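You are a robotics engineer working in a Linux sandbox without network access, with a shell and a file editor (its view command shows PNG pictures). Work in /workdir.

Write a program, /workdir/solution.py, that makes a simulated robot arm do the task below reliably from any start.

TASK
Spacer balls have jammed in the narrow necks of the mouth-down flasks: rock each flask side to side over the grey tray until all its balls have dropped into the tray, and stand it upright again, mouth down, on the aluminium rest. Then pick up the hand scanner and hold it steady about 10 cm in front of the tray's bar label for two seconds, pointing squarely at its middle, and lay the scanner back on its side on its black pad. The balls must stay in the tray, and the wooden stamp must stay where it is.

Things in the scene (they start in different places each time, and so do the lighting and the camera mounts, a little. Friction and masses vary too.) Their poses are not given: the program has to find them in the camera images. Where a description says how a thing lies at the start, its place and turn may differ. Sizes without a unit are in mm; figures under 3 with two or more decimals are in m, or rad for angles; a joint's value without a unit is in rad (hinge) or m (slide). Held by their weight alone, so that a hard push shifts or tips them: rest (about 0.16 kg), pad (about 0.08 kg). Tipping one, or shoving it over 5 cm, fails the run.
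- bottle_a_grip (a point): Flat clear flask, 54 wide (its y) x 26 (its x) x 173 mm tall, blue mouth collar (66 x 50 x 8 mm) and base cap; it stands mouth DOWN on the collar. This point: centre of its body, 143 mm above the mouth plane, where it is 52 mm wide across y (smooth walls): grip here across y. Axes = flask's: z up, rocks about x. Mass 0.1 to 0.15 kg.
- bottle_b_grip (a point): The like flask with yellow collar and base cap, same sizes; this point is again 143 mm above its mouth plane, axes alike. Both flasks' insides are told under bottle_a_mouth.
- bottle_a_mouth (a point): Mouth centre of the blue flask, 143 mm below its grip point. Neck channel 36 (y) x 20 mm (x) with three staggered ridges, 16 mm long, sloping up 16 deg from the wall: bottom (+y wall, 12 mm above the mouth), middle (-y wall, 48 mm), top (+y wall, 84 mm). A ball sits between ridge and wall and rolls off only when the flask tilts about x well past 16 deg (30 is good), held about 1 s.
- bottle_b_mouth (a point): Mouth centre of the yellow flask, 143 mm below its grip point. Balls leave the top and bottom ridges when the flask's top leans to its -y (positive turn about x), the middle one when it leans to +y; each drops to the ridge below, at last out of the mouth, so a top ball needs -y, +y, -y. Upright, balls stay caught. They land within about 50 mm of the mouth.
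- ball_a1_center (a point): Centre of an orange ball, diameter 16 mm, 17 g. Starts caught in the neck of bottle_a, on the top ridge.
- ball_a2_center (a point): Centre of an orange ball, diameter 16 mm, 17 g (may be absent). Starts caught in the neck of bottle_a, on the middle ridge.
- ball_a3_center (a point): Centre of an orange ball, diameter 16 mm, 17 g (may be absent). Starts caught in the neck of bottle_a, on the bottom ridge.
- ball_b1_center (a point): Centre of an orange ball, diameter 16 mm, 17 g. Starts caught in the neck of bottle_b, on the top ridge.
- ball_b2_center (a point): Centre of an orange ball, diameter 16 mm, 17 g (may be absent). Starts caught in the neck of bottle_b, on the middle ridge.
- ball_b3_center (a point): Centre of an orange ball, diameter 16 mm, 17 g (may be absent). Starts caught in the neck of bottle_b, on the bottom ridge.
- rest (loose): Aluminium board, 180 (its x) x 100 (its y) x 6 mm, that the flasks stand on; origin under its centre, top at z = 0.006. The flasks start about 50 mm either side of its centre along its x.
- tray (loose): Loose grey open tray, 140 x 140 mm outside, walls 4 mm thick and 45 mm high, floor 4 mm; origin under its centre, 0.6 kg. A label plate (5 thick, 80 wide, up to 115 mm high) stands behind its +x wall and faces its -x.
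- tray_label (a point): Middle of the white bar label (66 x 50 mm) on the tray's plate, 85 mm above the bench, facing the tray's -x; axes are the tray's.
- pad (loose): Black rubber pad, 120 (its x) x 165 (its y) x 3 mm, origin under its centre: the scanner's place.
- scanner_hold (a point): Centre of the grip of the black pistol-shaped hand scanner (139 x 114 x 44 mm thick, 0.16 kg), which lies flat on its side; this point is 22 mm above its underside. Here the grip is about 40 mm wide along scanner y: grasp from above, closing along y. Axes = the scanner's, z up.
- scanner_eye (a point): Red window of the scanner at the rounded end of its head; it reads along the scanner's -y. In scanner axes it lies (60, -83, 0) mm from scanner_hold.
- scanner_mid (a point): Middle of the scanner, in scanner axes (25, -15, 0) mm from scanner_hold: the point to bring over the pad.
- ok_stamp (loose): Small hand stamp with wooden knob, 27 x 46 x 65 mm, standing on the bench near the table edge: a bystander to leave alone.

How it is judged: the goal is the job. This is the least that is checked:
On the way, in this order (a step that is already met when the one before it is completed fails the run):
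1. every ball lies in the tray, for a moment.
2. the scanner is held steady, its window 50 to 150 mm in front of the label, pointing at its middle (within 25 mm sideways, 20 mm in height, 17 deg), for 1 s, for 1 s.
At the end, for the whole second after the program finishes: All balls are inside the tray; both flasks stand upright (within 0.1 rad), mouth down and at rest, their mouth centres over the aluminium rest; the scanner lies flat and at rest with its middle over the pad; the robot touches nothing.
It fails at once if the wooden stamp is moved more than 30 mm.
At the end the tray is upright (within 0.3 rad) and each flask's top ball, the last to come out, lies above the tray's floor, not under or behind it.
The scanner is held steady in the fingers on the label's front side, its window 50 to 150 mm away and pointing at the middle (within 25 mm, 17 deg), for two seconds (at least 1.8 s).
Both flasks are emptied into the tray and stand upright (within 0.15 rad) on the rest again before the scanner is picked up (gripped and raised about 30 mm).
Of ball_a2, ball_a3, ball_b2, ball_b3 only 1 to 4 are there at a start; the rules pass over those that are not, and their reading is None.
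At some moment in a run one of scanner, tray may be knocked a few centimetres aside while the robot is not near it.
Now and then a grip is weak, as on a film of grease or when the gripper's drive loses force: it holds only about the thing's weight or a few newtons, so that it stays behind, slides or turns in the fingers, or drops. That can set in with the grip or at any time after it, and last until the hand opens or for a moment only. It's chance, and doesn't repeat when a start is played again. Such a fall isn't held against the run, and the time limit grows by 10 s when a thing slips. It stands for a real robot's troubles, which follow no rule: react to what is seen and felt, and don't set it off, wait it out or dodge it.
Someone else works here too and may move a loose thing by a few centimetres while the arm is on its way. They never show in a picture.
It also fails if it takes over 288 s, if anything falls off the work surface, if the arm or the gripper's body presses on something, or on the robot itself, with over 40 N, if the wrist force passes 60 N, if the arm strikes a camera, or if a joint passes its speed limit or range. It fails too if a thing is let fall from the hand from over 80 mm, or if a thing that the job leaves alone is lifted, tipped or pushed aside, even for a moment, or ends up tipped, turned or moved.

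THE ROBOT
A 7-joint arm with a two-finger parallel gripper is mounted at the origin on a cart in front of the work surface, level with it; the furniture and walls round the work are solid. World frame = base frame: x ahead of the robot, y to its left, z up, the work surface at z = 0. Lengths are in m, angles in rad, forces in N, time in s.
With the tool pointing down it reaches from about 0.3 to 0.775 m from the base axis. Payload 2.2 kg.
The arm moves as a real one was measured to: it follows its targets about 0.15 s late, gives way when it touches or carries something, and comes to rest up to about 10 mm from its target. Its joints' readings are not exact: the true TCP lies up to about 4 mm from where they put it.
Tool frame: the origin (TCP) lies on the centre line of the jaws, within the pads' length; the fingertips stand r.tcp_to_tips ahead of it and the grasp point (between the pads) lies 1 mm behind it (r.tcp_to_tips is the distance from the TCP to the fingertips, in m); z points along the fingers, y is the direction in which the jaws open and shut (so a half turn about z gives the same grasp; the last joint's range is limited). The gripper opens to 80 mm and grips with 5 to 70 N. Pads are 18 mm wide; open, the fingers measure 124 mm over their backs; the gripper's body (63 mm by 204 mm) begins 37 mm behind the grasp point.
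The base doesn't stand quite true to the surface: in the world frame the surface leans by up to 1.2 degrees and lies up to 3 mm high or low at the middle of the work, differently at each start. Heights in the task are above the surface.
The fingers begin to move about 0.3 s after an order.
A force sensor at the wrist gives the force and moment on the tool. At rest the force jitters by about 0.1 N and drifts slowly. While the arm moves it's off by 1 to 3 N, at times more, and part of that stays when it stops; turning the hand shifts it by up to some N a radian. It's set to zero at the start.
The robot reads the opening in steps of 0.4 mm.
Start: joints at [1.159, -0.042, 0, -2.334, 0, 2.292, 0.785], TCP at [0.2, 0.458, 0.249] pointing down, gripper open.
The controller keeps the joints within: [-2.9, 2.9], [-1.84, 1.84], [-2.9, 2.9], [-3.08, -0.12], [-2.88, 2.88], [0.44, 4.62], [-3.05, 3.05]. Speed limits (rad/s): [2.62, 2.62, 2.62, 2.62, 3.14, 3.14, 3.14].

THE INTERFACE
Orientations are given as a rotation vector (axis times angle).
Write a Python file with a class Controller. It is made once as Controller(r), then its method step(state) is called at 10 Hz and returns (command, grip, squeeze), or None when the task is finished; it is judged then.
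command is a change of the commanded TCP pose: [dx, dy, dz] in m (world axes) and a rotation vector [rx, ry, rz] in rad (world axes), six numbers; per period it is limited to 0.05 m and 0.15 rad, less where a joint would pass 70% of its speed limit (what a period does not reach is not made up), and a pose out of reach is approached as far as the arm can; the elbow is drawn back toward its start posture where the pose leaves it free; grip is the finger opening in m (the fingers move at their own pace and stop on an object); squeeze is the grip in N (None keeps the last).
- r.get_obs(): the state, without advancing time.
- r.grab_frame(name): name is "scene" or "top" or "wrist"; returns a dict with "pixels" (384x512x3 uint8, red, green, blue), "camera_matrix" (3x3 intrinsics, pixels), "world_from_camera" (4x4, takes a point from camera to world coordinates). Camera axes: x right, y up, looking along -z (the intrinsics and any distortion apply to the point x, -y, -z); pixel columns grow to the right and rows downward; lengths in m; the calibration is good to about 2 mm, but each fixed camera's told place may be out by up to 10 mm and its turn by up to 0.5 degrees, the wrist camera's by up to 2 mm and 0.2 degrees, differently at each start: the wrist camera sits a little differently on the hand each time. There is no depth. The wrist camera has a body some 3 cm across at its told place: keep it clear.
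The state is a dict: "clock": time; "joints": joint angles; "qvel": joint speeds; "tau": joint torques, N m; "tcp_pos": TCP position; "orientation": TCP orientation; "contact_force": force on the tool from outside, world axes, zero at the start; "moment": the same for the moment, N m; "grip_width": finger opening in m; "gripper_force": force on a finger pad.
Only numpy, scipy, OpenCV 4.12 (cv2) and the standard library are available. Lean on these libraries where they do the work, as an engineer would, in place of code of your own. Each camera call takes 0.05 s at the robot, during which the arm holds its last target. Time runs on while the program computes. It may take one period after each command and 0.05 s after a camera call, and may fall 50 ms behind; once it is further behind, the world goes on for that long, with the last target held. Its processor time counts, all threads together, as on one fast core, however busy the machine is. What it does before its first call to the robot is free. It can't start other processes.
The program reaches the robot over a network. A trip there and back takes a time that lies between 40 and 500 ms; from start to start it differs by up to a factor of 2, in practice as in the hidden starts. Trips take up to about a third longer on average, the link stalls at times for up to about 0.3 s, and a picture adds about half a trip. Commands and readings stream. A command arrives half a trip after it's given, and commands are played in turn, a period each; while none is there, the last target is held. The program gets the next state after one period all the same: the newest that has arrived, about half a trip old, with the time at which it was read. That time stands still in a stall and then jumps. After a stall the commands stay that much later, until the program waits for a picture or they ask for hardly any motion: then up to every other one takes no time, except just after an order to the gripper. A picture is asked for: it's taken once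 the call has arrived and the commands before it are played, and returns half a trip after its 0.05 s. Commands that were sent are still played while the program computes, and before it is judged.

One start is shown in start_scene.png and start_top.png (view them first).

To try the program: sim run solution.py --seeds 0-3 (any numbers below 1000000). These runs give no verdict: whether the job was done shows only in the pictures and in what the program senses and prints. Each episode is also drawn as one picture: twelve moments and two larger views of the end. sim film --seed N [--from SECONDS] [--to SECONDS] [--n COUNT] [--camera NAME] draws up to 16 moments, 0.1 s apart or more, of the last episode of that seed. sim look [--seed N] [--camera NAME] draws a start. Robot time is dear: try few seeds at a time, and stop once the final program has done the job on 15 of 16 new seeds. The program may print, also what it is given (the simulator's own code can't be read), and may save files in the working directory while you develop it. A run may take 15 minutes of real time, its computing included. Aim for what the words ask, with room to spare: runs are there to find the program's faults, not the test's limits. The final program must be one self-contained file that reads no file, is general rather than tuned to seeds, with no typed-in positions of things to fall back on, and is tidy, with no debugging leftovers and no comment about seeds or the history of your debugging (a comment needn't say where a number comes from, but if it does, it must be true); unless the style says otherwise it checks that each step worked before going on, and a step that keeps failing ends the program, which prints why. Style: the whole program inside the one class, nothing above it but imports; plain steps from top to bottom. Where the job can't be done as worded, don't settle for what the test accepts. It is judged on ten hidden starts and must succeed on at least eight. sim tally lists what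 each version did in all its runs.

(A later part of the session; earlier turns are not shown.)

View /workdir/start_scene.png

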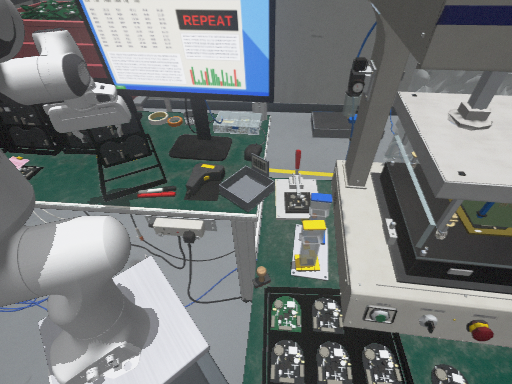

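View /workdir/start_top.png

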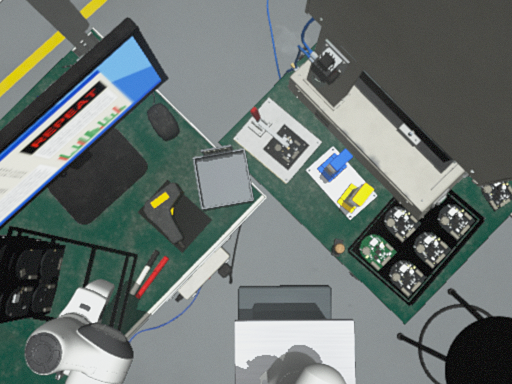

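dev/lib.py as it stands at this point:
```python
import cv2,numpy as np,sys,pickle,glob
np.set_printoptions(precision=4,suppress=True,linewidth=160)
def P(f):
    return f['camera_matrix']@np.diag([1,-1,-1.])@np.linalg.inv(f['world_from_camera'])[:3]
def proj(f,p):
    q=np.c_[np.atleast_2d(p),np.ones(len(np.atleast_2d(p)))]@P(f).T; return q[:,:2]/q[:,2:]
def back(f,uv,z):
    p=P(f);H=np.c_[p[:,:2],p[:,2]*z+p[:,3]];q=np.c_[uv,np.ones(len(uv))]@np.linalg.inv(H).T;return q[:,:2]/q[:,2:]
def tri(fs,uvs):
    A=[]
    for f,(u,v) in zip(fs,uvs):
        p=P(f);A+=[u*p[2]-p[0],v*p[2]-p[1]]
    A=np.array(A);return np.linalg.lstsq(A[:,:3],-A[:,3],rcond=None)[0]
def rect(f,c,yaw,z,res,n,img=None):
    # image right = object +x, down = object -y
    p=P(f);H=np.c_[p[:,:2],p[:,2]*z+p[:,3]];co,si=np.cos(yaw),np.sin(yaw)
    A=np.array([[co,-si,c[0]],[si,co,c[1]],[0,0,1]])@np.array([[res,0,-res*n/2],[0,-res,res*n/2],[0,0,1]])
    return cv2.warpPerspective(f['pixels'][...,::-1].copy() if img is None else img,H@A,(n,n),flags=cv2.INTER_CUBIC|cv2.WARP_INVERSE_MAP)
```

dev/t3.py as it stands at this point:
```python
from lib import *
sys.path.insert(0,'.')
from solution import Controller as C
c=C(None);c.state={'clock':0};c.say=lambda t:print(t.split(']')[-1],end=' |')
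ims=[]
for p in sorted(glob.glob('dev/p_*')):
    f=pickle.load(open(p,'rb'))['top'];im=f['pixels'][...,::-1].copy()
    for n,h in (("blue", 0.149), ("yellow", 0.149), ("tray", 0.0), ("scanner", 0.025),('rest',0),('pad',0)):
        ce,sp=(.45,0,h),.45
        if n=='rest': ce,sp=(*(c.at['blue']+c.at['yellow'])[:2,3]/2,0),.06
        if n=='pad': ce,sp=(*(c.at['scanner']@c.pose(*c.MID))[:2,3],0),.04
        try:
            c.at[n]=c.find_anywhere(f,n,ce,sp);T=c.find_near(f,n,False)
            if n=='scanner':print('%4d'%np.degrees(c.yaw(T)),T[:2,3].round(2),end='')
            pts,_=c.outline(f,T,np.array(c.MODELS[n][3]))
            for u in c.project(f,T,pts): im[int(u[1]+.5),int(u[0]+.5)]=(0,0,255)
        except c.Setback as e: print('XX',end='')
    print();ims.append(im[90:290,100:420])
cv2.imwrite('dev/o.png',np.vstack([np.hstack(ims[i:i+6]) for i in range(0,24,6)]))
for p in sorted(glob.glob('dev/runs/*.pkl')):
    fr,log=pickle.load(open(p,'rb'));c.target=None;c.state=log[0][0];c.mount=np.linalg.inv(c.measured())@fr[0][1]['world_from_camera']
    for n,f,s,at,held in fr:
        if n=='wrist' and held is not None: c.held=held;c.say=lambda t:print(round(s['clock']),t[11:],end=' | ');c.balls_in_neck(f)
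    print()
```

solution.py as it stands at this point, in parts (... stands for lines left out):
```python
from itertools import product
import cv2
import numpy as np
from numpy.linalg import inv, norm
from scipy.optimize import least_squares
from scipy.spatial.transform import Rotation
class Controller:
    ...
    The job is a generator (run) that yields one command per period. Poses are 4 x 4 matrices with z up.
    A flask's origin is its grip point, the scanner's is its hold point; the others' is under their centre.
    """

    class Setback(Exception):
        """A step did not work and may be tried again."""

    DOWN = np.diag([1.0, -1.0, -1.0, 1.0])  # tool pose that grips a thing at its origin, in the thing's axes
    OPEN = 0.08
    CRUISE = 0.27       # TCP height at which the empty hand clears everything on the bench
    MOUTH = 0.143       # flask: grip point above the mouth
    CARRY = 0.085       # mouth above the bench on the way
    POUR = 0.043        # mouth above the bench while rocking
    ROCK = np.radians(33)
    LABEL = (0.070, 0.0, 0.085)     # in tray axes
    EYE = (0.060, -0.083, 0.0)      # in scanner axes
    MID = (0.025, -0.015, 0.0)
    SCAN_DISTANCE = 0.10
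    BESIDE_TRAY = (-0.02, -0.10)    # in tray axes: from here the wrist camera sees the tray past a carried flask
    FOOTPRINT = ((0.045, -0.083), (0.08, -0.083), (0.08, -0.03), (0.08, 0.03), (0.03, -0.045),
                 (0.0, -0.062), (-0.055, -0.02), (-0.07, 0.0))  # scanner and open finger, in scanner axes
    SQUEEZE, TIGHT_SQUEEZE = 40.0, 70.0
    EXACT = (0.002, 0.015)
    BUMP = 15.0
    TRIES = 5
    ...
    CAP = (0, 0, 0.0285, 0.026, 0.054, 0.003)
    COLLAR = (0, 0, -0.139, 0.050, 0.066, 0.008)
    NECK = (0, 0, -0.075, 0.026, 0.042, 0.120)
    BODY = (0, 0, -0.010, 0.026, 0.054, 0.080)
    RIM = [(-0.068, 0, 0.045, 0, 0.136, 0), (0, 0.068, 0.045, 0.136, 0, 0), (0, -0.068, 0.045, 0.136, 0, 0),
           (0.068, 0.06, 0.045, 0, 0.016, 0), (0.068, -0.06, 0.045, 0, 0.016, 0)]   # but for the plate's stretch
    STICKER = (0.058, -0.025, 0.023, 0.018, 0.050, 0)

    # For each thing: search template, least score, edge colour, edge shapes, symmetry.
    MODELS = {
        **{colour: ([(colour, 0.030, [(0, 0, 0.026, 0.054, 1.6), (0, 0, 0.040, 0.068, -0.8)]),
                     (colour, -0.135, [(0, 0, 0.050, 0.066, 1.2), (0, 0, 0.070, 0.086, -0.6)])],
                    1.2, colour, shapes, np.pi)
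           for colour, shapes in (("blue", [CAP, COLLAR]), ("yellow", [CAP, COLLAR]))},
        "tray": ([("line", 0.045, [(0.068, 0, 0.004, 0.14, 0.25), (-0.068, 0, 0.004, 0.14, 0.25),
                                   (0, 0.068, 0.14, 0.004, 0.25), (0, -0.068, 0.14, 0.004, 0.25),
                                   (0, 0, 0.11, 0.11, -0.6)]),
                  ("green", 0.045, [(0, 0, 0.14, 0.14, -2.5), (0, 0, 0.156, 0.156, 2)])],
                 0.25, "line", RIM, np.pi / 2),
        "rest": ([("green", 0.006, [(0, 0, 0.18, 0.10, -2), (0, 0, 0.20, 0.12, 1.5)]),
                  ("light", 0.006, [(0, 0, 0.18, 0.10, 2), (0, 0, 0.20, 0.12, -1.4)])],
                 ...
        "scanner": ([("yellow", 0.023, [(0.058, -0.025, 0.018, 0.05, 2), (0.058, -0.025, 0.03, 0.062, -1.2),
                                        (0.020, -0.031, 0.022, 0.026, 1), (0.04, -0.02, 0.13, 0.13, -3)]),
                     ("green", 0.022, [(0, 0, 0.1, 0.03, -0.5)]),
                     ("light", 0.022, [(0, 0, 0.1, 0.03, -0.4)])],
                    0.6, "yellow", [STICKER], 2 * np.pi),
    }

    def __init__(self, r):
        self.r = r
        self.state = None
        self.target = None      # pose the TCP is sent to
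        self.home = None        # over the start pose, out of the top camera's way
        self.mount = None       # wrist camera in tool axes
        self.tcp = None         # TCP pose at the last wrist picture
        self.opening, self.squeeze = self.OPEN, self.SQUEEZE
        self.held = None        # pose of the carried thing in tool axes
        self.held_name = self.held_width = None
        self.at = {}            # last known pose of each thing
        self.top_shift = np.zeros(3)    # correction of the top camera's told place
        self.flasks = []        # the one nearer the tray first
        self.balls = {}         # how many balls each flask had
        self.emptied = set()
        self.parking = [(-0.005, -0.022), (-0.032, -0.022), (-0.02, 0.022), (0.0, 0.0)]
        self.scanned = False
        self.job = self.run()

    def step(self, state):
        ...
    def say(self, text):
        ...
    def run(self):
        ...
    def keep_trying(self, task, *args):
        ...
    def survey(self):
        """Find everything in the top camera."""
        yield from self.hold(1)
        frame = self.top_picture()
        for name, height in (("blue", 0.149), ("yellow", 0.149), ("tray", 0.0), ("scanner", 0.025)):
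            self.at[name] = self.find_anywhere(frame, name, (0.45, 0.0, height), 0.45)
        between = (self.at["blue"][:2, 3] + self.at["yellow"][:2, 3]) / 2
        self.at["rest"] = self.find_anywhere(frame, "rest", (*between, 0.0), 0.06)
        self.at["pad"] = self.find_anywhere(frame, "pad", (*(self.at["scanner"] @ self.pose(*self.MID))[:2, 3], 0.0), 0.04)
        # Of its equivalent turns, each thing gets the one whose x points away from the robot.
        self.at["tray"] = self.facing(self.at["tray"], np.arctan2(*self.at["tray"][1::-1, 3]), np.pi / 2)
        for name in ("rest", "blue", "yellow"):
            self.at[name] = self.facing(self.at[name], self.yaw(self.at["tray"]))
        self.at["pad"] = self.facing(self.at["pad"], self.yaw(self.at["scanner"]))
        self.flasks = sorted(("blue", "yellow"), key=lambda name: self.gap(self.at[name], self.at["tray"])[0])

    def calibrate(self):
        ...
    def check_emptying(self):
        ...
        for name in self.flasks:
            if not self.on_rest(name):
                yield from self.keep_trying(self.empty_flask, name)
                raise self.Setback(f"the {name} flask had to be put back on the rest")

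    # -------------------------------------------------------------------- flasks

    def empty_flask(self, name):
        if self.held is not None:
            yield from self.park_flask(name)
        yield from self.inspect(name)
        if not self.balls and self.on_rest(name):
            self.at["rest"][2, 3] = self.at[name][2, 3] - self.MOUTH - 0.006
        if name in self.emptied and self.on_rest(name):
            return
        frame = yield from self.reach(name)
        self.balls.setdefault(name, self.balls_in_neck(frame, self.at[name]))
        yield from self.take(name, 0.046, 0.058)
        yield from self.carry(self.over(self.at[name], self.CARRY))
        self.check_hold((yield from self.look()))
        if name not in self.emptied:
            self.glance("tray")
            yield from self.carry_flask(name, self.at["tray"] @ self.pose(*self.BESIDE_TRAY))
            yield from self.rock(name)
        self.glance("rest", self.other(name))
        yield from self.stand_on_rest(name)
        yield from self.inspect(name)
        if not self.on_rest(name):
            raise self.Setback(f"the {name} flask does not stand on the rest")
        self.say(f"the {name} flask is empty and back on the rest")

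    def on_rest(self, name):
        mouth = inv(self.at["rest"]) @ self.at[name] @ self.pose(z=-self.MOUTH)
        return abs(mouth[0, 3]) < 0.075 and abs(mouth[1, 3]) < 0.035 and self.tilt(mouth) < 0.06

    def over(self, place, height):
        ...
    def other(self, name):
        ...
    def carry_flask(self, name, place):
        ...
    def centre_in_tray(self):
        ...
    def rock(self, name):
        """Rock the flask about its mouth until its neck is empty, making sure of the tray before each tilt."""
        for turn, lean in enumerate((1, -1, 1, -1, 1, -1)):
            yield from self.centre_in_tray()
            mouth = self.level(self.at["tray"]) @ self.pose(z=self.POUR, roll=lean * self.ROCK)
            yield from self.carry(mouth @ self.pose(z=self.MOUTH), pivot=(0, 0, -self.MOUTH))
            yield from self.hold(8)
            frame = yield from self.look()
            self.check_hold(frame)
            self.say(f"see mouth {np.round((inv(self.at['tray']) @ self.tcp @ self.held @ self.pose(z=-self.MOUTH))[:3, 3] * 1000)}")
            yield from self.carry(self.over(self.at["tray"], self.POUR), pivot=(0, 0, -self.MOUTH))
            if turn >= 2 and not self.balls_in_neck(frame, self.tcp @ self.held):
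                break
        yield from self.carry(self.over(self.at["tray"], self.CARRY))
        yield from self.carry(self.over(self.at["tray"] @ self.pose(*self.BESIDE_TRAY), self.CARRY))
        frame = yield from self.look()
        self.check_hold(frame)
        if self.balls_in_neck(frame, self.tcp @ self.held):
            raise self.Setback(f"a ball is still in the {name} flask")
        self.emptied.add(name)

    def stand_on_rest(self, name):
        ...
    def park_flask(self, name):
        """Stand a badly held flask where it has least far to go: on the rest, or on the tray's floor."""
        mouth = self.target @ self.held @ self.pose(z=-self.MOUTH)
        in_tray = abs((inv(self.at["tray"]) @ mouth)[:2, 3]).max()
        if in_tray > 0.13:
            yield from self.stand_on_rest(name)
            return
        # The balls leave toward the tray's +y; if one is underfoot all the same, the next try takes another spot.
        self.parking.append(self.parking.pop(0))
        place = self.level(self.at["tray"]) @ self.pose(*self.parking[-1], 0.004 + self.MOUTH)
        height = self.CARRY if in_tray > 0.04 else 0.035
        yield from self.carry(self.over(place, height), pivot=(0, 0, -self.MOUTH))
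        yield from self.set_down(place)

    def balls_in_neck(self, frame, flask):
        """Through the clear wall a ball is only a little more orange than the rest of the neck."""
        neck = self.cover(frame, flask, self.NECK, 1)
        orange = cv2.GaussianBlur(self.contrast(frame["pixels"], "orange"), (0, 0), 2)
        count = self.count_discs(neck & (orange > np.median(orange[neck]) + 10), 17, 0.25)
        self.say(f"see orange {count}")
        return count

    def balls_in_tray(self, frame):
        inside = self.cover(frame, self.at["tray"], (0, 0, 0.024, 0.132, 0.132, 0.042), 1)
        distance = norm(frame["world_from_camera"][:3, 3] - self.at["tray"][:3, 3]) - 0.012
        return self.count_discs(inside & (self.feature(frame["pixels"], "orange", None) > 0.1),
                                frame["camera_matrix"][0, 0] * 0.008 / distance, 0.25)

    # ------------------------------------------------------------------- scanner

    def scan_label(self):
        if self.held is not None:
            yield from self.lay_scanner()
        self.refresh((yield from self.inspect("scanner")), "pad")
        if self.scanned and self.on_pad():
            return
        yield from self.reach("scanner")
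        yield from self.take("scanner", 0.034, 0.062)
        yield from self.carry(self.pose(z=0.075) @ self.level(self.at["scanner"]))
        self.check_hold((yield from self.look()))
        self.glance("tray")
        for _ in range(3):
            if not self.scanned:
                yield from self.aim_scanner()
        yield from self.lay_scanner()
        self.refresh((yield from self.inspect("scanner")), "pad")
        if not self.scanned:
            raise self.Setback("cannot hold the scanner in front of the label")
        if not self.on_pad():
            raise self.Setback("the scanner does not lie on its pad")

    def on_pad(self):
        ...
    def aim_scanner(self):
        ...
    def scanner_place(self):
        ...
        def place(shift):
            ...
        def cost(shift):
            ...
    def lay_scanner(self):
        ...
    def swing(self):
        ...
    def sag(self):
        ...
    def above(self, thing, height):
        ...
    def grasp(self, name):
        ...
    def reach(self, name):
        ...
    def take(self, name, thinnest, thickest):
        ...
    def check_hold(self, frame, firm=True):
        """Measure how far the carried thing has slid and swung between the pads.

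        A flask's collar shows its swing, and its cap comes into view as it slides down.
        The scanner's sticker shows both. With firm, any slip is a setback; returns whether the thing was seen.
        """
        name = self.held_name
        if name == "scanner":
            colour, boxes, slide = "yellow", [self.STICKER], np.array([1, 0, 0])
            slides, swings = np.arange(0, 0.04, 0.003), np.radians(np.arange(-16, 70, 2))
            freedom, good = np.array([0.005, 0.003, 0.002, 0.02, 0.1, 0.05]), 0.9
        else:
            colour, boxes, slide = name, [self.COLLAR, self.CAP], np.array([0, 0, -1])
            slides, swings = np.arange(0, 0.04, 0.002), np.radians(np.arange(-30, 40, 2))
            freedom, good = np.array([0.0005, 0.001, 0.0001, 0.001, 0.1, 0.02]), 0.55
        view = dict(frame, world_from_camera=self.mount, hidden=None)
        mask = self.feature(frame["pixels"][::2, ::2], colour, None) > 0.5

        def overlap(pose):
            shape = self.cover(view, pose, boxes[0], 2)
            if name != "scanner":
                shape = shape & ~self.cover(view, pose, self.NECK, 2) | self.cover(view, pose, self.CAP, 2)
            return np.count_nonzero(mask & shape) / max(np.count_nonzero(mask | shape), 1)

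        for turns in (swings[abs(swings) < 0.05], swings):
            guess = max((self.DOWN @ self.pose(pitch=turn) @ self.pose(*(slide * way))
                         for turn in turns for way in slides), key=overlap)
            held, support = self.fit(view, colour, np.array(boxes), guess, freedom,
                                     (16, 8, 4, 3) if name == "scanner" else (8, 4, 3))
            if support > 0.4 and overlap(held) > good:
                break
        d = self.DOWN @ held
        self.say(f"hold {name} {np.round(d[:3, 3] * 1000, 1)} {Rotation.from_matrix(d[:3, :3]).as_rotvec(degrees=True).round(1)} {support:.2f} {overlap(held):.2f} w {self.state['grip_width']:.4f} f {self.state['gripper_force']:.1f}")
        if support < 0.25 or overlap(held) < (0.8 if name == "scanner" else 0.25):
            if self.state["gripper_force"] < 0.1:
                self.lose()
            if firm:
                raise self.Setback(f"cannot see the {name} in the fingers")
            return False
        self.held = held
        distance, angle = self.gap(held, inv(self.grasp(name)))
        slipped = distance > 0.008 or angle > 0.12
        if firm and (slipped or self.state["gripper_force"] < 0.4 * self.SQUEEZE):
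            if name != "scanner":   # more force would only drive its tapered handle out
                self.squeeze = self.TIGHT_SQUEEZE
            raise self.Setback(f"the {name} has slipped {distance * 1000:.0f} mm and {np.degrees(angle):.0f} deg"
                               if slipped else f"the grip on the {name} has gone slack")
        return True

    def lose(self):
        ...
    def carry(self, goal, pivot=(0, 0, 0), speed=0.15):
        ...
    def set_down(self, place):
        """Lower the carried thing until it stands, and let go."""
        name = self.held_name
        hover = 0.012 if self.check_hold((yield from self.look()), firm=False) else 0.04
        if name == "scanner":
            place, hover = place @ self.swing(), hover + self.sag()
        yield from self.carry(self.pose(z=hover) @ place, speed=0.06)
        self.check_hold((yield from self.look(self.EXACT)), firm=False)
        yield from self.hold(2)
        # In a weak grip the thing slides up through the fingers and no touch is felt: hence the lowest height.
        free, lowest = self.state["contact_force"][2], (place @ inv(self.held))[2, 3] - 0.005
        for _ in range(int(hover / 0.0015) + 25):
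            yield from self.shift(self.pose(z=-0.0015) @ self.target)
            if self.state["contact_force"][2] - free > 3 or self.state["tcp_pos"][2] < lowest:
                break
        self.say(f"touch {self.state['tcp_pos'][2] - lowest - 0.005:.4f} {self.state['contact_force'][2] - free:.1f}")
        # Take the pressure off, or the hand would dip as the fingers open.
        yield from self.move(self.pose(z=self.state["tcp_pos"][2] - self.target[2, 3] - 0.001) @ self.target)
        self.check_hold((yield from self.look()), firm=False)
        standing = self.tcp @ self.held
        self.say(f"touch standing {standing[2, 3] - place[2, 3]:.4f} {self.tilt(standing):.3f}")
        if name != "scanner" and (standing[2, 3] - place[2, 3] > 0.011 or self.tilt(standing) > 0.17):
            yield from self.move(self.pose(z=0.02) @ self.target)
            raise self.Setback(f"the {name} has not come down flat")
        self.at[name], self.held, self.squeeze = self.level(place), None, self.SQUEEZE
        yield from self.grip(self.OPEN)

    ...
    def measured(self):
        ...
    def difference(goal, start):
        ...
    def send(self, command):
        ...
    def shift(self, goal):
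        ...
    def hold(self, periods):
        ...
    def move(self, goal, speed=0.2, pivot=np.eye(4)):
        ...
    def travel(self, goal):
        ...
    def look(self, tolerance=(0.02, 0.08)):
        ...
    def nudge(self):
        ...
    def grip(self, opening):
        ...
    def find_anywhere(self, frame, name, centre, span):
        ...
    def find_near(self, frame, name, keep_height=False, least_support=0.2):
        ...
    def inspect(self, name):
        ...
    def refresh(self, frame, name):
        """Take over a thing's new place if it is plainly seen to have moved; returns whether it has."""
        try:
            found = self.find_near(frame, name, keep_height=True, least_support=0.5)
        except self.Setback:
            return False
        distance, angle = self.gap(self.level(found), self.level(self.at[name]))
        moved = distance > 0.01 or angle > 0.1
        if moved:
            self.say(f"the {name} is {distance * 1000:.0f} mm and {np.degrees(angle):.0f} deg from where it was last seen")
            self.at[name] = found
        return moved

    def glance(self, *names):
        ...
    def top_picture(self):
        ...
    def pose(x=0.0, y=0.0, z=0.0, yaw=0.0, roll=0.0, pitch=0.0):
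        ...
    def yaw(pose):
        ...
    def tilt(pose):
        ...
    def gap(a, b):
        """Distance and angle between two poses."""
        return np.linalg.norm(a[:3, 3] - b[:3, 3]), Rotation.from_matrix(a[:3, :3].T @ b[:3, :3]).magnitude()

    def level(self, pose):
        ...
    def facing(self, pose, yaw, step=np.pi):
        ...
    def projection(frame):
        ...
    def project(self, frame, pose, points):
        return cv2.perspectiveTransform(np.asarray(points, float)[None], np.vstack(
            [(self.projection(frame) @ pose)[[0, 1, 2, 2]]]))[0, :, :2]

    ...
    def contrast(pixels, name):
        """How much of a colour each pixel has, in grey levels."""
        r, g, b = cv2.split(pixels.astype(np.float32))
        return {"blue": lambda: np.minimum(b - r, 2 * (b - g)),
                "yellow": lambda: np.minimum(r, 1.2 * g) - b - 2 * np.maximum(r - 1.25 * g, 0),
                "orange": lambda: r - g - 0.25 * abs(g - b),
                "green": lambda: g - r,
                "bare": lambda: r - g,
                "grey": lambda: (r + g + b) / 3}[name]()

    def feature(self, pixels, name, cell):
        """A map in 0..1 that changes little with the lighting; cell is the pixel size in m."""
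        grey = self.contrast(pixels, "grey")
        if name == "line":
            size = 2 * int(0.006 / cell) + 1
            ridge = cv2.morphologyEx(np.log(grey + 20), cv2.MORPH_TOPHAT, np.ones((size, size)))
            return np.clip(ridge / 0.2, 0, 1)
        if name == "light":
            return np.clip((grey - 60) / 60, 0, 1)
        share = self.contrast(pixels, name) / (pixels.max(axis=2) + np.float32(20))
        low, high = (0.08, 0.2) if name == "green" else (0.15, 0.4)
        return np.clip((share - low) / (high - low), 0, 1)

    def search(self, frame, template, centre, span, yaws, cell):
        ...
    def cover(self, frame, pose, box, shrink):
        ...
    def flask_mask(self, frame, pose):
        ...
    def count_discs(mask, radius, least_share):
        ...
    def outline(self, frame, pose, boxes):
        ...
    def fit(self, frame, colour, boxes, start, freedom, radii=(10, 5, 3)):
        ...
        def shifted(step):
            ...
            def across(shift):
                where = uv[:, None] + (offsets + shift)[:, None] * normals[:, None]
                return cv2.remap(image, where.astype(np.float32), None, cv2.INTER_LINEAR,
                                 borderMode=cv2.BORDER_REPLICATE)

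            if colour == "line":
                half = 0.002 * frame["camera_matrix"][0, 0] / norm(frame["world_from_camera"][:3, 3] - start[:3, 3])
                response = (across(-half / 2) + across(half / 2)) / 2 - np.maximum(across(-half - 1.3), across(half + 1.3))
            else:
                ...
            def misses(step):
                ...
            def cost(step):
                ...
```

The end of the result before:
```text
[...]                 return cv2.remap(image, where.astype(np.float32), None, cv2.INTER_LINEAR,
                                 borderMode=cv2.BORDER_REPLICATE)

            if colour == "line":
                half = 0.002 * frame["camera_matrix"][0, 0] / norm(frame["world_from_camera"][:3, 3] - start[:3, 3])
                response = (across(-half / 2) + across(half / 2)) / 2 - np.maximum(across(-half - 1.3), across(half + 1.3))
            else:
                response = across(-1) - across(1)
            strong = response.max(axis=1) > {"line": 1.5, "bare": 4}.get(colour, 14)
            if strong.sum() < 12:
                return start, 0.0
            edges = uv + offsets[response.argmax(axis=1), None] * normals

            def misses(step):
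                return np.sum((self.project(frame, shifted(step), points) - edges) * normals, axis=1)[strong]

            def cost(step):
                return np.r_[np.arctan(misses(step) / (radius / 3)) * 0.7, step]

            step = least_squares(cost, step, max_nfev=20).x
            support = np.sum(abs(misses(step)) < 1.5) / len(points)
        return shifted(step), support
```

```bash
cd /workdir; cat > dev/t7.py <<'E'
from lib import *
sys.path.insert(0,'.')
from solution import Controller as C
from itertools import product
c=C(None);c.say=lambda t:None;inv=np.linalg.inv
pts=np.array([(x,y,z,1) for x in(-.013,.013) for y in(-.027,0,.027) for z in np.linspace(-.14,.03,12)]).T
def dist(T,lo,hi):
    p=(T@pts)[:3].T;return np.linalg.norm(np.maximum(np.maximum(lo-p,p-hi),0),axis=1).min()
for p in sorted(glob.glob('dev/runs/*.pkl')+glob.glob('dev/old/*.pkl')):
    fr,log=pickle.load(open(p,'rb'))
    if len(log)<600: continue
    c.state=log[0][0];c.mount=inv(c.measured())@fr[0][1]['world_from_camera'];o='';rk=sc=9;prev=None
    for n,f,s,at,held in fr:
        if n!='wrist' or 'tray' not in at: continue
        tcp=f['world_from_camera']@inv(c.mount)
        for k in('blue','yellow'):
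            if held is None and np.linalg.norm(tcp[:3,3]-at[k][:3,3])<.008: o+=' %s%d'%(k[0],c.balls_in_neck(f,at[k]));prev=1
            if held is not None and tcp[2,2]>-.9 and tcp[2,3]>.13 and np.linalg.norm(at[k][:2,3]-at['tray'][:2,3])>.1 and 'blue yellow'.split()[int(f['pixels'][135:155,240:330,0].mean()>f['pixels'][135:155,240:330,2].mean())]!=k: rk=min(rk,dist(inv(tcp)@at[k],[-.032,-.102,-.11],[.032,.102,-.038]))
            if held is not None and tcp[2,3]<.11: sc=min(sc,dist(inv(tcp)@at[k],[-.032,-.102,-.11],[.032,.102,-.038]),dist(inv(tcp)@at[k],[-.065,-.02,-.022],[.08,.08,.022]))
        if held is not None and prev: o+='>%d'%c.balls_in_neck(f,tcp@held);prev=None
    print(p[-10:-4],'rock %.3f scan %.3f'%(rk,sc),o)
E
python3 dev/t7.py
```

```text
454188 rock 0.121 scan 9.000  b3 b3>3 y2 y2>2
573405 rock 0.102 scan 0.106  b3 b3>3 y2 y2>2
845880 rock 0.101 scan 0.156  b3>3 y2>2
812667 rock 0.143 scan 0.180  b1>1 y2>2
921167 rock 0.172 scan 0.194  b3>3 y2>2
939746 rock 0.118 scan 0.075  b3>3 y3>3
997175 rock 0.083 scan 0.110  y3 y3>3 b3>3
683926 rock 0.096 scan 0.167  b3 b3>3 y1>1
114964 rock 0.080 scan 0.065  b3>3 y3>3
957485 rock 0.202 scan 0.123  b2>2 y1 y1>1
333994 rock 0.073 scan 0.161  y1>1 b2 b2>2
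168076 rock 0.069 scan 0.164  y1>1 b2 b2>2
339464 rock 0.149 scan 0.189  b3>3 y2>2
645708 rock 0.068 scan 0.132  y2>2 b3>3
248381 rock 0.050 scan 0.135  y3>3 b3>3
968918 rock 0.085 scan 0.140  b3 b3>3 y2>2
542542 rock 9.000 scan 9.000  y2 y2>2 y2>2 y2>2 y2 y2>2 y2>2
608834 rock 0.144 scan 0.093  b2>2 y2>2
296589 rock 0.129 scan 0.107  y2 y2>2 y2>2 b1 b1>1
264121 rock 0.067 scan 0.123  y2>2 y2>2 b3>3
495803 rock 0.107 scan 0.076  b2>2 b1 b1>1 y1 y1>1
247284 rock 0.169 scan 0.074  y3>3 y3>2 b2>2
545532 rock 0.051 scan 0.098  b2 b2>2 b1>1 y1>1
474254 rock 0.107 scan 0.076  b2>2 y1>1
870228 rock 0.171 scan 0.076  y3>3 b2 b2>2
285860 rock 0.056 scan 0.144  y2>2 b1>1
538352 rock 0.168 scan 0.080  y2>2 b3 b3>3 b3 b3>3
```

```bash
cd /workdir; cp solution.py dev/solution_debug.py; cat > dev/e13.py <<'E'
exec(open('dev/ed.py').read())
import re
s=''.join(l for l in s.splitlines(True) if not re.match(r'\s*self\.say\(f"(see|hold|err|touch|trimmed) ',l) and l.strip()!='d = self.DOWN @ held')
between("    DOWN = np.diag","    def __init__",'''    # The hand.
    DOWN = np.diag([1.0, -1.0, -1.0, 1.0])  # tool pointing down, in a thing's axes
    OPEN = 0.08
    SQUEEZE, TIGHT_SQUEEZE = 40.0, 70.0
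    CRUISE = 0.27                   # TCP height at which the empty hand clears the things on the bench
    EXACT = (0.002, 0.015)          # distance and angle within which the hand counts as on its target
    BUMP = 15.0                     # force against a move that calls it off
    TRIES = 5

    # The flasks.
    MOUTH = 0.143                   # grip point above the mouth
    CARRY = 0.085                   # mouth above the bench on the way
    POUR = 0.043                    # mouth above the bench while rocking
    ROCK = np.radians(33)
    BESIDE_TRAY = (-0.02, -0.10)    # in tray axes: from here the wrist camera sees the tray past a carried flask
    PARKING = ((-0.005, -0.022), (-0.032, -0.022), (-0.02, 0.022), (0.0, 0.0))  # spots on the floor, in tray axes

    # The scanner.
    LABEL = (0.070, 0.0, 0.085)     # in tray axes
    EYE = (0.060, -0.083, 0.0)      # in scanner axes, as are MID and FOOTPRINT
    MID = (0.025, -0.015, 0.0)
    FOOTPRINT = ((0.045, -0.083), (0.08, -0.083), (0.08, -0.03), (0.08, 0.03), (0.03, -0.045),
                 (0.0, -0.062), (-0.055, -0.02), (-0.07, 0.0))  # of the scanner and an open finger
    SCAN_DISTANCE = 0.10

    # Parts of the things, as boxes (x, y, z, three sizes) in their own axes.
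    CAP = (0, 0, 0.0285, 0.026, 0.054, 0.003)
    BODY = (0, 0, -0.010, 0.026, 0.054, 0.080)
    NECK = (0, 0, -0.075, 0.026, 0.042, 0.120)
    COLLAR = (0, 0, -0.139, 0.050, 0.066, 0.008)
    STICKER = (0.058, -0.025, 0.023, 0.018, 0.050, 0)   # the yellow patch on the scanner's head
    RIM = [(-0.068, 0, 0.045, 0, 0.136, 0), (0, 0.068, 0.045, 0.136, 0, 0), (0, -0.068, 0.045, 0.136, 0, 0),
           (0.068, 0.06, 0.045, 0, 0.016, 0), (0.068, -0.06, 0.045, 0, 0.016, 0)]  # without the label plate's stretch

    # For each thing: search template, least score, edge colour, boxes for the edge fit, symmetry.
    MODELS = {
        "blue": ([("blue", 0.030, [(0, 0, 0.026, 0.054, 1.6), (0, 0, 0.040, 0.068, -0.8)]),
                  ("blue", -0.135, [(0, 0, 0.050, 0.066, 1.2), (0, 0, 0.070, 0.086, -0.6)])],
                 1.0, "blue", [CAP, COLLAR], np.pi),
        "yellow": ([("yellow", 0.030, [(0, 0, 0.026, 0.054, 1.6), (0, 0, 0.040, 0.068, -0.8)]),
                    ("yellow", -0.135, [(0, 0, 0.050, 0.066, 1.2), (0, 0, 0.070, 0.086, -0.6)])],
                   1.0, "yellow", [CAP, COLLAR], np.pi),
'''+s[s.index('        "tray": ([("line"'):s.index("    def __init__")])
rep("        self.parking = [(-0.005, -0.022), (-0.032, -0.022), (-0.02, 0.022), (0.0, 0.0)]\n","        self.parking = cycle(self.PARKING)\n")
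rep("        self.parking.append(self.parking.pop(0))\n","")
rep("*self.parking[-1]","*next(self.parking)")
rep("import product","import cycle, product")
rep("self.tilt(mouth) < 0.06","self.tilt(mouth) < 0.08")
rep("return np.linalg.norm(a","return norm(a")
rep('''        self.at["pad"] = self.find_anywhere(frame, "pad", (*(self.at["scanner"] @ self.pose(*self.MID))[:2, 3], 0.0), 0.04)
''','''        under_scanner = (self.at["scanner"] @ self.pose(*self.MID))[:2, 3]
        self.at["pad"] = self.find_anywhere(frame, "pad", (*under_scanner, 0.0), 0.04)
''')
rep("# Of its equivalent turns, each thing gets the one whose x points away from the robot.","# Of a symmetric outline's turns, take the one with x away from the robot: the label faces the robot.")
rep('''        if name != "scanner" and (standing''','''        if name != "scanner" and (standing''')
rep('''            yield from self.carry(self.over(self.at["tray"], self.POUR), pivot=(0, 0, -self.MOUTH))
            if turn >= 2 and not self.balls_in_neck(frame, self.tcp @ self.held):
''','''            left = self.balls_in_neck(frame, self.tcp @ self.held)
            yield from self.carry(self.over(self.at["tray"], self.POUR), pivot=(0, 0, -self.MOUTH))
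            if turn >= 2 and not left:
''')
between("        count = self.count_discs(neck","    def balls_in_tray",'''        return self.count_discs(neck & (orange > np.median(orange[neck]) + 10), 17, 0.25)

''')
rep('''        return cv2.perspectiveTransform(np.asarray(points, float)[None], np.vstack(
            [(self.projection(frame) @ pose)[[0, 1, 2, 2]]]))[0, :, :2]
''','''        matrix = (self.projection(frame) @ pose)[[0, 1, 2, 2]]
        return cv2.perspectiveTransform(np.asarray(points, float)[None], matrix)[0, :, :2]
''')
rep('''                response = (across(-half / 2) + across(half / 2)) / 2 - np.maximum(across(-half - 1.3), across(half + 1.3))
''','''                beside = np.maximum(across(-half - 1.3), across(half + 1.3))
                response = (across(-half / 2) + across(half / 2)) / 2 - beside
''')
rep('''def feature(self, pixels, name, cell):''','''def feature(self, pixels, name, cell=None):''')
s=s.replace('colour, None)','colour)').replace('"orange", None)','"orange")')
rep('''                "bare": lambda: r - g,
''','''                "bare": lambda: r - g,      # anything but the green mat
''')
rep("    def empty_flask(self, name):\n",'''    def empty_flask(self, name):
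        """Take a flask to the tray, rock its balls out and stand it on the rest again."""
''')
rep("    def scan_label(self):\n",'''    def scan_label(self):
        """Pick up the scanner, hold it on the label and lay it back on its pad."""
''')
rep('''self.say(f"the {name} is {distance * 1000:.0f} mm and {np.degrees(angle):.0f} deg from where it was last seen")''','''self.say(f"the {name} has shifted {distance * 1000:.0f} mm and {np.degrees(angle):.0f} deg")''')
save()
E
python3 dev/e13.py; awk 'length>120' solution.py; sed -n '/--- scanner$/,/--- finding things/p' solution.py; python3 dev/t3.py 2>&1 | head -2
```

```text
    # ------------------------------------------------------------------- scanner

    def scan_label(self):
        """Pick up the scanner, hold it on the label and lay it back on its pad."""
        if self.held is not None:
            yield from self.lay_scanner()
        self.refresh((yield from self.inspect("scanner")), "pad")
        if self.scanned and self.on_pad():
            return
        yield from self.reach("scanner")
        yield from self.take("scanner", 0.034, 0.062)
        yield from self.carry(self.pose(z=0.075) @ self.level(self.at["scanner"]))
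        self.check_hold((yield from self.look()))
        self.glance("tray")
        for _ in range(3):
            if not self.scanned:
                yield from self.aim_scanner()
        yield from self.lay_scanner()
        self.refresh((yield from self.inspect("scanner")), "pad")
        if not self.scanned:
            raise self.Setback("cannot hold the scanner in front of the label")
        if not self.on_pad():
            raise self.Setback("the scanner does not lie on its pad")

    def on_pad(self):
        mid = inv(self.at["pad"]) @ self.at["scanner"] @ self.pose(*self.MID)
        return abs(mid[0, 3]) < 0.06 and abs(mid[1, 3]) < 0.04 and self.tilt(mid) < 0.08

    def aim_scanner(self):
        """Hold the window square in front of the label; it counts if the tray is found unmoved afterwards."""
        tray = self.level(self.at["tray"])
        window = tray @ self.pose(*self.LABEL) @ self.pose(-self.SCAN_DISTANCE, yaw=np.pi / 2)
        yield from self.carry(window @ inv(self.pose(*self.EYE)))
        self.check_hold((yield from self.look(self.EXACT)))
        yield from self.hold(22)
        self.check_hold((yield from self.look()))
        distance, angle = self.gap(self.tcp @ self.held @ self.pose(*self.EYE), window)
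        self.say(f"window held {distance * 1000:.0f} mm and {np.degrees(angle):.1f} deg from its mark")
        self.glance("pad")
        yield from self.carry(self.pose(z=0.075) @ self.scanner_place())
        self.scanned = not self.glance("tray") and distance < 0.012 and angle < 0.12

    def scanner_place(self):
        """The pose nearest the pad's middle that keeps the scanner and the fingers clear of the tray."""
        pad = self.level(self.at["pad"])

        def place(shift):
            return pad @ self.pose(shift[0], shift[1], 0.025, shift[2]) @ inv(self.pose(*self.MID))

        def cost(shift):
            outline = (inv(self.at["tray"]) @ place(shift) @ np.array([(x, y, 0, 1) for x, y in self.FOOTPRINT]).T)[:2]
            clearance = abs(outline).max(axis=0).min() - 0.07
            return 20 * max(0.02 - clearance, 0) + norm(np.multiply(shift, (1, 1, 0.03)))

        steps = (-1, -0.5, 0, 0.5, 1)
        return place(min(((0.03 * i, 0.025 * j, 0.6 * k) for i, j, k in product(steps, repeat=3)), key=cost))

    def lay_scanner(self):
        """Lay the scanner on its pad. If it droops, the hand stays upright and the head lands first."""
        place = self.scanner_place()
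        here = self.target @ self.held
        if norm(here[:2, 3] - place[:2, 3]) > 0.02 or self.gap(self.level(here), self.level(place))[1] > 0.2:
            height = place[2, 3] + 0.085 + self.sag()
            yield from self.move(self.pose(z=max(height - here[2, 3], 0)) @ self.target)
            yield from self.carry(self.pose(*place[:2, 3], height, self.yaw(place)) @ self.swing())
        yield from self.set_down(place)

    def swing(self):
        """The carried thing's turn from level, with the hand upright."""
        out = self.DOWN @ self.held
        out[:3, 3] = 0
        return out

    def sag(self):
        """How much lower the carried scanner's head hangs than it would if level."""
        return 0.085 * np.sin(self.tilt(self.swing()))

    # ------------------------------------------------------------------ handling

    def above(self, thing, height):
        return self.pose(*thing[:2, 3], height, self.yaw(thing)) @ self.DOWN

    def grasp(self, name):
        """Tool pose in a thing's axes. The scanner is taken a little tailward, clear of its handle's flare."""
        return self.pose(-0.009 if name == "scanner" else 0.0) @ self.DOWN

    def reach(self, name):
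        """Look at a thing from just above and lower the open fingers round it; returns the picture from there."""
        for _ in range(3):
            yield from self.move(self.above(self.at[name], self.at[name][2, 3] + 0.065))
            frame = yield from self.look()
            before, self.at[name] = self.at[name], self.find_near(frame, name)
            if self.gap(before, self.at[name])[0] < 0.01:
                break
        else:
            raise self.Setback(f"the {name} does not keep still")
        yield from self.nudge()
        yield from self.move(self.level(self.at[name]) @ self.grasp(name), speed=0.06)
        return (yield from self.look(self.EXACT))

    def take(self, name, thinnest, thickest):
        """Close the fingers and try the grip on a short lift."""
        yield from self.grip(0.0)
        if not thinnest < self.state["grip_width"] < thickest:
            raise self.Setback(f"the fingers closed to {self.state['grip_width'] * 1000:.0f} mm on the {name}")
        self.held, self.held_name, self.held_width = inv(self.grasp(name)), name, self.state["grip_width"]
        yield from self.move(self.pose(z=0.022) @ self.target, speed=0.03)
        self.check_hold((yield from self.look()))

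    def check_hold(self, frame, firm=True):
        """Measure how far the carried thing has slid and swung between the pads.

        A flask's collar shows its swing, and its cap comes into view as it slides down.
        The scanner's sticker shows both. With firm, any slip is a setback; returns whether the thing was seen.
        """
        name = self.held_name
        if name == "scanner":
            colour, boxes, slide = "yellow", [self.STICKER], np.array([1, 0, 0])
            slides, swings = np.arange(0, 0.04, 0.003), np.radians(np.arange(-16, 70, 2))
            freedom, good = np.array([0.005, 0.003, 0.002, 0.02, 0.1, 0.05]), 0.9
        else:
            colour, boxes, slide = name, [self.COLLAR, self.CAP], np.array([0, 0, -1])
            slides, swings = np.arange(0, 0.04, 0.002), np.radians(np.arange(-30, 40, 2))
            freedom, good = np.array([0.0005, 0.001, 0.0001, 0.001, 0.1, 0.02]), 0.55
        view = dict(frame, world_from_camera=self.mount, hidden=None)
        mask = self.feature(frame["pixels"][::2, ::2], colour) > 0.5

        def overlap(pose):
            shape = self.cover(view, pose, boxes[0], 2)
            if name != "scanner":
                shape = shape & ~self.cover(view, pose, self.NECK, 2) | self.cover(view, pose, self.CAP, 2)
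            return np.count_nonzero(mask & shape) / max(np.count_nonzero(mask | shape), 1)

        for turns in (swings[abs(swings) < 0.05], swings):
            guess = max((self.DOWN @ self.pose(pitch=turn) @ self.pose(*(slide * way))
                         for turn in turns for way in slides), key=overlap)
            held, support = self.fit(view, colour, np.array(boxes), guess, freedom,
                                     (16, 8, 4, 3) if name == "scanner" else (8, 4, 3))
            if support > 0.4 and overlap(held) > good:
                break
        if support < 0.25 or overlap(held) < (0.8 if name == "scanner" else 0.25):
            if self.state["gripper_force"] < 0.1:
                self.lose()
            if firm:
                raise self.Setback(f"cannot see the {name} in the fingers")
            return False
        self.held = held
        distance, angle = self.gap(held, inv(self.grasp(name)))
        slipped = distance > 0.008 or angle > 0.12
        if firm and (slipped or self.state["gripper_force"] < 0.4 * self.SQUEEZE):
            if name != "scanner":   # more force would only drive its tapered handle out
                self.squeeze = self.TIGHT_SQUEEZE
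            raise self.Setback(f"the {name} has slipped {distance * 1000:.0f} mm and {np.degrees(angle):.0f} deg"
                               if slipped else f"the grip on the {name} has gone slack")
        return True

    def lose(self):
        """The carried thing is gone; it will be looked for under the hand."""
        name, self.held, self.squeeze = self.held_name, None, self.SQUEEZE
        self.at[name] = self.pose(*self.state["tcp_pos"][:2], self.at[name][2, 3], self.yaw(self.measured()))
        raise self.Setback(f"the {name} has left the fingers")

    def carry(self, goal, pivot=(0, 0, 0), speed=0.15):
        """Bring the carried thing to a pose; the pivot, in its axes, goes in a straight line."""
        yield from self.move(goal @ inv(self.held), speed, self.held @ self.pose(*pivot))

    def set_down(self, place):
        """Lower the carried thing until it stands, and let go."""
        name = self.held_name
        hover = 0.012 if self.check_hold((yield from self.look()), firm=False) else 0.04
        if name == "scanner":
            place, hover = place @ self.swing(), hover + self.sag()
        yield from self.carry(self.pose(z=hover) @ place, speed=0.06)
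        self.check_hold((yield from self.look(self.EXACT)), firm=False)
        yield from self.hold(2)
        # In a weak grip the thing slides up through the fingers and no touch is felt: hence the lowest height.
        free, lowest = self.state["contact_force"][2], (place @ inv(self.held))[2, 3] - 0.005
        for _ in range(int(hover / 0.0015) + 25):
            yield from self.shift(self.pose(z=-0.0015) @ self.target)
            if self.state["contact_force"][2] - free > 3 or self.state["tcp_pos"][2] < lowest:
                break
        # Take the pressure off, or the hand would dip as the fingers open.
        yield from self.move(self.pose(z=self.state["tcp_pos"][2] - self.target[2, 3] - 0.001) @ self.target)
        self.check_hold((yield from self.look()), firm=False)
        standing = self.tcp @ self.held
        if name != "scanner" and (standing[2, 3] - place[2, 3] > 0.011 or self.tilt(standing) > 0.17):
            yield from self.move(self.pose(z=0.02) @ self.target)
            raise self.Setback(f"the {name} has not come down flat")
        self.at[name], self.held, self.squeeze = self.level(place), None, self.SQUEEZE
        yield from self.grip(self.OPEN)

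    # -------------------------------------------------------------------- motion

    def measured(self):
        out = self.pose(*self.state["tcp_pos"])
        out[:3, :3] = Rotation.from_rotvec(self.state["orientation"]).as_matrix()
        return out

    @staticmethod
    def difference(goal, start):
        return np.r_[goal[:3, 3] - start[:3, 3], Rotation.from_matrix(goal[:3, :3] @ start[:3, :3].T).as_rotvec()]

    def send(self, command):
        yield command, self.opening, self.squeeze
        if self.held is not None and self.state["grip_width"] < self.held_width - 0.02:
            self.lose()

    def shift(self, goal):
        command, self.target = self.difference(goal, self.target), goal
        yield from self.send(command)

    def hold(self, periods):
        for _ in range(periods):
            yield from self.send(np.zeros(6))

    def move(self, goal, speed=0.2, pivot=np.eye(4)):
        """Smooth move of the TCP; the pivot, in tool axes, goes in a straight line."""
        start = self.target @ pivot
        change = self.difference(goal @ pivot, start)
        distance, angle = self.gap(goal, self.target)
        seconds = max(distance / speed, angle / 0.55, np.sqrt(distance / 0.12), np.sqrt(angle / 0.4))
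        path, force = [], self.state["contact_force"]
        for share in np.linspace(0, 1, int(seconds * 10) + 2)[1:]:
            share = (1 - np.cos(np.pi * share)) / 2
            between = self.pose(*(start[:3, 3] + share * change[:3]))
            between[:3, :3] = Rotation.from_rotvec(share * change[3:]).as_matrix() @ start[:3, :3]
            path.append(self.target)
            yield from self.shift(between @ inv(pivot))
            if norm(self.state["contact_force"] - force) > self.BUMP and self.state["contact_force"] @ change[:3] < 0:
                for back in path[:-9:-1]:
                    yield from self.shift(back)
                raise self.Setback("the hand ran into something")

    def travel(self, goal):
        """Take the empty hand to a pose, going straight up first."""
        if self.opening < self.OPEN:
            yield from self.grip(self.OPEN)
        far = norm(goal[:2, 3] - self.target[:2, 3]) > 0.03
        rise = (self.CRUISE if far else goal[2, 3]) - self.target[2, 3]
        if rise > 0.03:
            yield from self.move(self.pose(z=rise) @ self.target)
        yield from self.move(goal)

    def look(self, tolerance=(0.02, 0.08)):
        """Let the arm come to rest within a distance and an angle of its target, and take a wrist picture."""
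        for last_try in (False, False, True):
            yield from self.hold(4)
            frame = dict(self.r.grab_frame("wrist"))
            self.tcp = frame["world_from_camera"] @ inv(self.mount)
            if last_try or not np.any(np.array(self.gap(self.target, self.tcp)) > tolerance):
                break
            yield from self.nudge()
        if self.held is not None and self.held_name != "scanner":
            frame["hidden"] = self.flask_mask(frame, self.tcp @ self.held)
        return frame

    def nudge(self):
        """Make up the error that the arm had at the last picture."""
        error = self.difference(self.target, self.tcp)
        periods = 2 + int(max(norm(error[:3]) / 0.008, norm(error[3:]) / 0.04))
        for _ in range(periods):
            yield from self.send(error / periods)

    def grip(self, opening):
        """Order the fingers and wait until they have moved and stopped."""
        first = last = self.state["grip_width"]
        self.opening, still = opening, 0
        for _ in range(30):
            yield from self.hold(1)
            width = self.state["grip_width"]
            arrived = self.state["gripper_force"] > 0.5 * self.squeeze if opening == 0 else width > opening - 0.003
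            still = still + 1 if abs(width - last) < 0.0005 and abs(width - first) > 0.003 else 0
            if still >= 5 or (arrived and still >= 1):
                break
            last = width

    # ------------------------------------------------------------ finding things
  60 [0.39 0.33]
  60 [0.4  0.33]
```

```bash
cd /workdir; sim run solution.py --seeds 100-115 > dev/final1.log 2>&1; cat dev/final1.log
```

```text
seed 100: ran (146.26 s, 2.72 s of it while the program computed)
  peaks (forces smoothed over 0.04 s; joint_speed as a share of its limit): {'wrist_N': 8.36, 'joint_speed': 0.4}; upsets: ['tray knocked at 6.2 s']
  printed:
       7.0 s  setback: the tray has moved
      57.8 s  the blue flask is empty and back on the rest
     105.7 s  the yellow flask is empty and back on the rest
     108.7 s  3 of 3 balls are in the tray
     129.9 s  window held 3 mm and 0.4 deg from its mark
     144.3 s  done
seed 101: ran (129.86 s, 2.57 s of it while the program computed)
  peaks (forces smoothed over 0.04 s; joint_speed as a share of its limit): {'wrist_N': 10.46, 'joint_speed': 0.4}; upsets: ['scanner knocked at 23.3 s']
  printed:
      46.5 s  the blue flask is empty and back on the rest
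      91.9 s  the yellow flask is empty and back on the rest
      94.7 s  5 of 5 balls are in the tray
     114.9 s  window held 3 mm and 0.6 deg from its mark
     128.1 s  done
seed 102: ran (162.02 s, 2.17 s of it while the program computed)
  peaks (forces smoothed over 0.04 s; joint_speed as a share of its limit): {'wrist_N': 8.83, 'joint_speed': 0.36}; upsets: ['tray knocked at 8.3 s', 'tray was moved 26 mm at 19.1 s']
  printed:
      16.5 s  the tray has shifted 45 mm and 0 deg
      52.1 s  the blue flask is empty and back on the rest
      60.6 s  setback: the grip on the yellow has gone slack
     119.6 s  the yellow flask is empty and back on the rest
     122.5 s  3 of 3 balls are in the tray
     144.8 s  window held 4 mm and 0.9 deg from its mark
     160.1 s  done
seed 103: ran (146.42 s, 1.91 s of it while the program computed)
  peaks (forces smoothed over 0.04 s; joint_speed as a share of its limit): {'wrist_N': 8.41, 'joint_speed': 0.4}; upsets: ['tray was moved 18 mm at 3.9 s', 'tray knocked at 17.9 s']
  printed:
       6.5 s  setback: the tray has moved
      21.5 s  the tray has shifted 24 mm and 8 deg
      56.6 s  the yellow flask is empty and back on the rest
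     104.9 s  the blue flask is empty and back on the rest
     107.5 s  6 of 6 balls are in the tray
     129.3 s  window held 4 mm and 0.1 deg from its mark
     144.3 s  done
seed 104: stopped at 111.77 s: the force at the wrist passed 60 N (111.77 s, 2.48 s of it while the program computed)
  peaks (forces smoothed over 0.04 s; joint_speed as a share of its limit): {'wrist_N': 60.05, 'joint_speed': 0.37}; upsets: ['scanner knocked at 22.2 s']
  printed:
      50.1 s  the blue flask is empty and back on the rest
      99.2 s  the yellow flask is empty and back on the rest
     102.1 s  6 of 6 balls are in the tray
seed 105: ran (145.0 s, 2.32 s of it while the program computed)
  peaks (forces smoothed over 0.04 s; joint_speed as a share of its limit): {'wrist_N': 8.37, 'joint_speed': 0.37}; upsets: ['tray was moved 29 mm at 21.9 s', 'scanner knocked at 22.3 s']
  printed:
      54.3 s  the yellow flask is empty and back on the rest
     103.6 s  the blue flask is empty and back on the rest
     106.4 s  6 of 6 balls are in the tray
     106.4 s  the scanner has shifted 19 mm and 32 deg
     128.1 s  window held 1 mm and 0.4 deg from its mark
     143.0 s  done
seed 106: ran (129.41 s, 1.82 s of it while the program computed)
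  peaks (forces smoothed over 0.04 s; joint_speed as a share of its limit): {'wrist_N': 8.8, 'joint_speed': 0.4}; upsets: ['scanner knocked at 34.5 s']
  printed:
      47.2 s  the yellow flask is empty and back on the rest
      92.2 s  the blue flask is empty and back on the rest
      94.8 s  5 of 5 balls are in the tray
      94.8 s  the scanner has shifted 47 mm and 5 deg
     114.8 s  window held 2 mm and 0.1 deg from its mark
     127.4 s  done
seed 107: ran (144.87 s, 5.81 s of it while the program computed)
  peaks (forces smoothed over 0.04 s; joint_speed as a share of its limit): {'wrist_N': 10.17, 'joint_speed': 0.36}; upsets: ['scanner knocked at 39.2 s']
  printed:
      53.0 s  the blue flask is empty and back on the rest
     103.8 s  the yellow flask is empty and back on the rest
     106.6 s  3 of 3 balls are in the tray
     106.6 s  the scanner has shifted 46 mm and 19 deg
     128.6 s  window held 2 mm and 0.8 deg from its mark
     143.0 s  done
seed 108: ran (156.27 s, 1.79 s of it while the program computed)
  peaks (forces smoothed over 0.04 s; joint_speed as a share of its limit): {'wrist_N': 8.7, 'joint_speed': 0.42}; upsets: ['tray was moved 27 mm at 3.4 s', 'scanner knocked at 41.3 s']
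  printed:
       6.2 s  setback: the tray has moved
      51.5 s  the blue flask is empty and back on the rest
      97.1 s  the yellow flask is empty and back on the rest
      99.5 s  5 of 5 balls are in the tray
      99.5 s  the scanner has shifted 45 mm and 6 deg
     109.9 s  setback: the scanner has slipped 3 mm and 7 deg
     140.2 s  window held 2 mm and 0.2 deg from its mark
     154.4 s  done
seed 109: ran (143.78 s, 1.88 s of it while the program computed)
  peaks (forces smoothed over 0.04 s; joint_speed as a share of its limit): {'wrist_N': 11.49, 'joint_speed': 0.39}
  printed:
      52.0 s  the yellow flask is empty and back on the rest
     101.2 s  the blue flask is empty and back on the rest
     104.0 s  5 of 5 balls are in the tray
     125.9 s  window held 3 mm and 0.6 deg from its mark
     141.8 s  done
seed 110: ran (139.87 s, 1.82 s of it while the program computed)
  peaks (forces smoothed over 0.04 s; joint_speed as a share of its limit): {'wrist_N': 9.1, 'joint_speed': 0.39}; upsets: ['tray knocked at 39.0 s']
  printed:
      51.7 s  the yellow flask is empty and back on the rest
      62.8 s  the tray has shifted 39 mm and 14 deg
     101.3 s  the blue flask is empty and back on the rest
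     104.2 s  4 of 4 balls are in the tray
     124.8 s  window held 3 mm and 0.1 deg from its mark
     137.9 s  done
seed 111: ran (160.35 s, 2.86 s of it while the program computed)
  peaks (forces smoothed over 0.04 s; joint_speed as a share of its limit): {'wrist_N': 9.39, 'joint_speed': 0.39}; upsets: ['scanner knocked at 9.8 s']
  printed:
      46.7 s  the yellow flask is empty and back on the rest
      91.7 s  the blue flask is empty and back on the rest
      94.1 s  5 of 5 balls are in the tray
     105.0 s  setback: the scanner has slipped 13 mm and 5 deg
     121.1 s  setback: cannot see the scanner
     125.0 s  setback: cannot see the scanner
     145.1 s  window held 2 mm and 0.7 deg from its mark
     158.6 s  done
seed 112: ran (136.0 s, 1.94 s of it while the program computed)
  peaks (forces smoothed over 0.04 s; joint_speed as a share of its limit): {'wrist_N': 23.89, 'joint_speed': 0.36}; upsets: ['scanner knocked at 41.1 s']
  printed:
      47.2 s  the yellow flask is empty and back on the rest
      92.6 s  the blue flask is empty and back on the rest
      95.2 s  5 of 5 balls are in the tray
     102.1 s  setback: the hand ran into something
     121.1 s  window held 2 mm and 0.4 deg from its mark
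     134.3 s  done
seed 113: ran (158.95 s, 1.98 s of it while the program computed)
  peaks (forces smoothed over 0.04 s; joint_speed as a share of its limit): {'wrist_N': 9.41, 'joint_speed': 0.46}
  printed:
      48.1 s  the yellow flask is empty and back on the rest
      95.1 s  the blue flask is empty and back on the rest
      97.8 s  3 of 3 balls are in the tray
     115.2 s  setback: the scanner has slipped 8 mm and 5 deg
     144.1 s  window held 2 mm and 0.4 deg from its mark
     157.0 s  done
seed 114: ran (140.31 s, 1.68 s of it while the program computed)
  peaks (forces smoothed over 0.04 s; joint_speed as a share of its limit): {'wrist_N': 9.44, 'joint_speed': 0.38}; upsets: ['scanner knocked at 6.8 s']
  printed:
      51.5 s  the yellow flask is empty and back on the rest
      99.4 s  the blue flask is empty and back on the rest
     102.2 s  6 of 6 balls are in the tray
     123.9 s  window held 3 mm and 0.8 deg from its mark
     138.3 s  done
seed 115: ran (129.92 s, 2.05 s of it while the program computed)
  peaks (forces smoothed over 0.04 s; joint_speed as a share of its limit): {'wrist_N': 9.13, 'joint_speed': 0.37}; upsets: ['scanner knocked at 26.1 s']
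  printed:
      47.4 s  the blue flask is empty and back on the rest
      92.5 s  the yellow flask is empty and back on the rest
      95.2 s  6 of 6 balls are in the tray
      95.2 s  the scanner has shifted 35 mm and 44 deg
     114.9 s  window held 3 mm and 0.2 deg from its mark
     128.1 s  done
seed 100 drawn, picture: /workdir/pics/film_77_100.png
seed 101 drawn, picture: /workdir/pics/film_77_101.png
seed 102 drawn, picture: /workdir/pics/film_77_102.png
seed 103 drawn, picture: /workdir/pics/film_77_103.png
seed 104 drawn, picture: /workdir/pics/film_77_104.png
seed 105 drawn, picture: /workdir/pics/film_77_105.png
seed 106 drawn, picture: /workdir/pics/film_77_106.png
seed 107 drawn, picture: /workdir/pics/film_77_107.png
seed 108 drawn, picture: /workdir/pics/film_77_108.png
seed 109 drawn, picture: /workdir/pics/film_77_109.png
seed 110 drawn, picture: /workdir/pics/film_77_110.png
seed 111 drawn, picture: /workdir/pics/film_77_111.png
seed 112 drawn, picture: /workdir/pics/film_77_112.png
seed 113 drawn, picture: /workdir/pics/film_77_113.png
seed 114 drawn, picture: /workdir/pics/film_77_114.png
seed 115 drawn, picture: /workdir/pics/film_77_115.png
16 run
```

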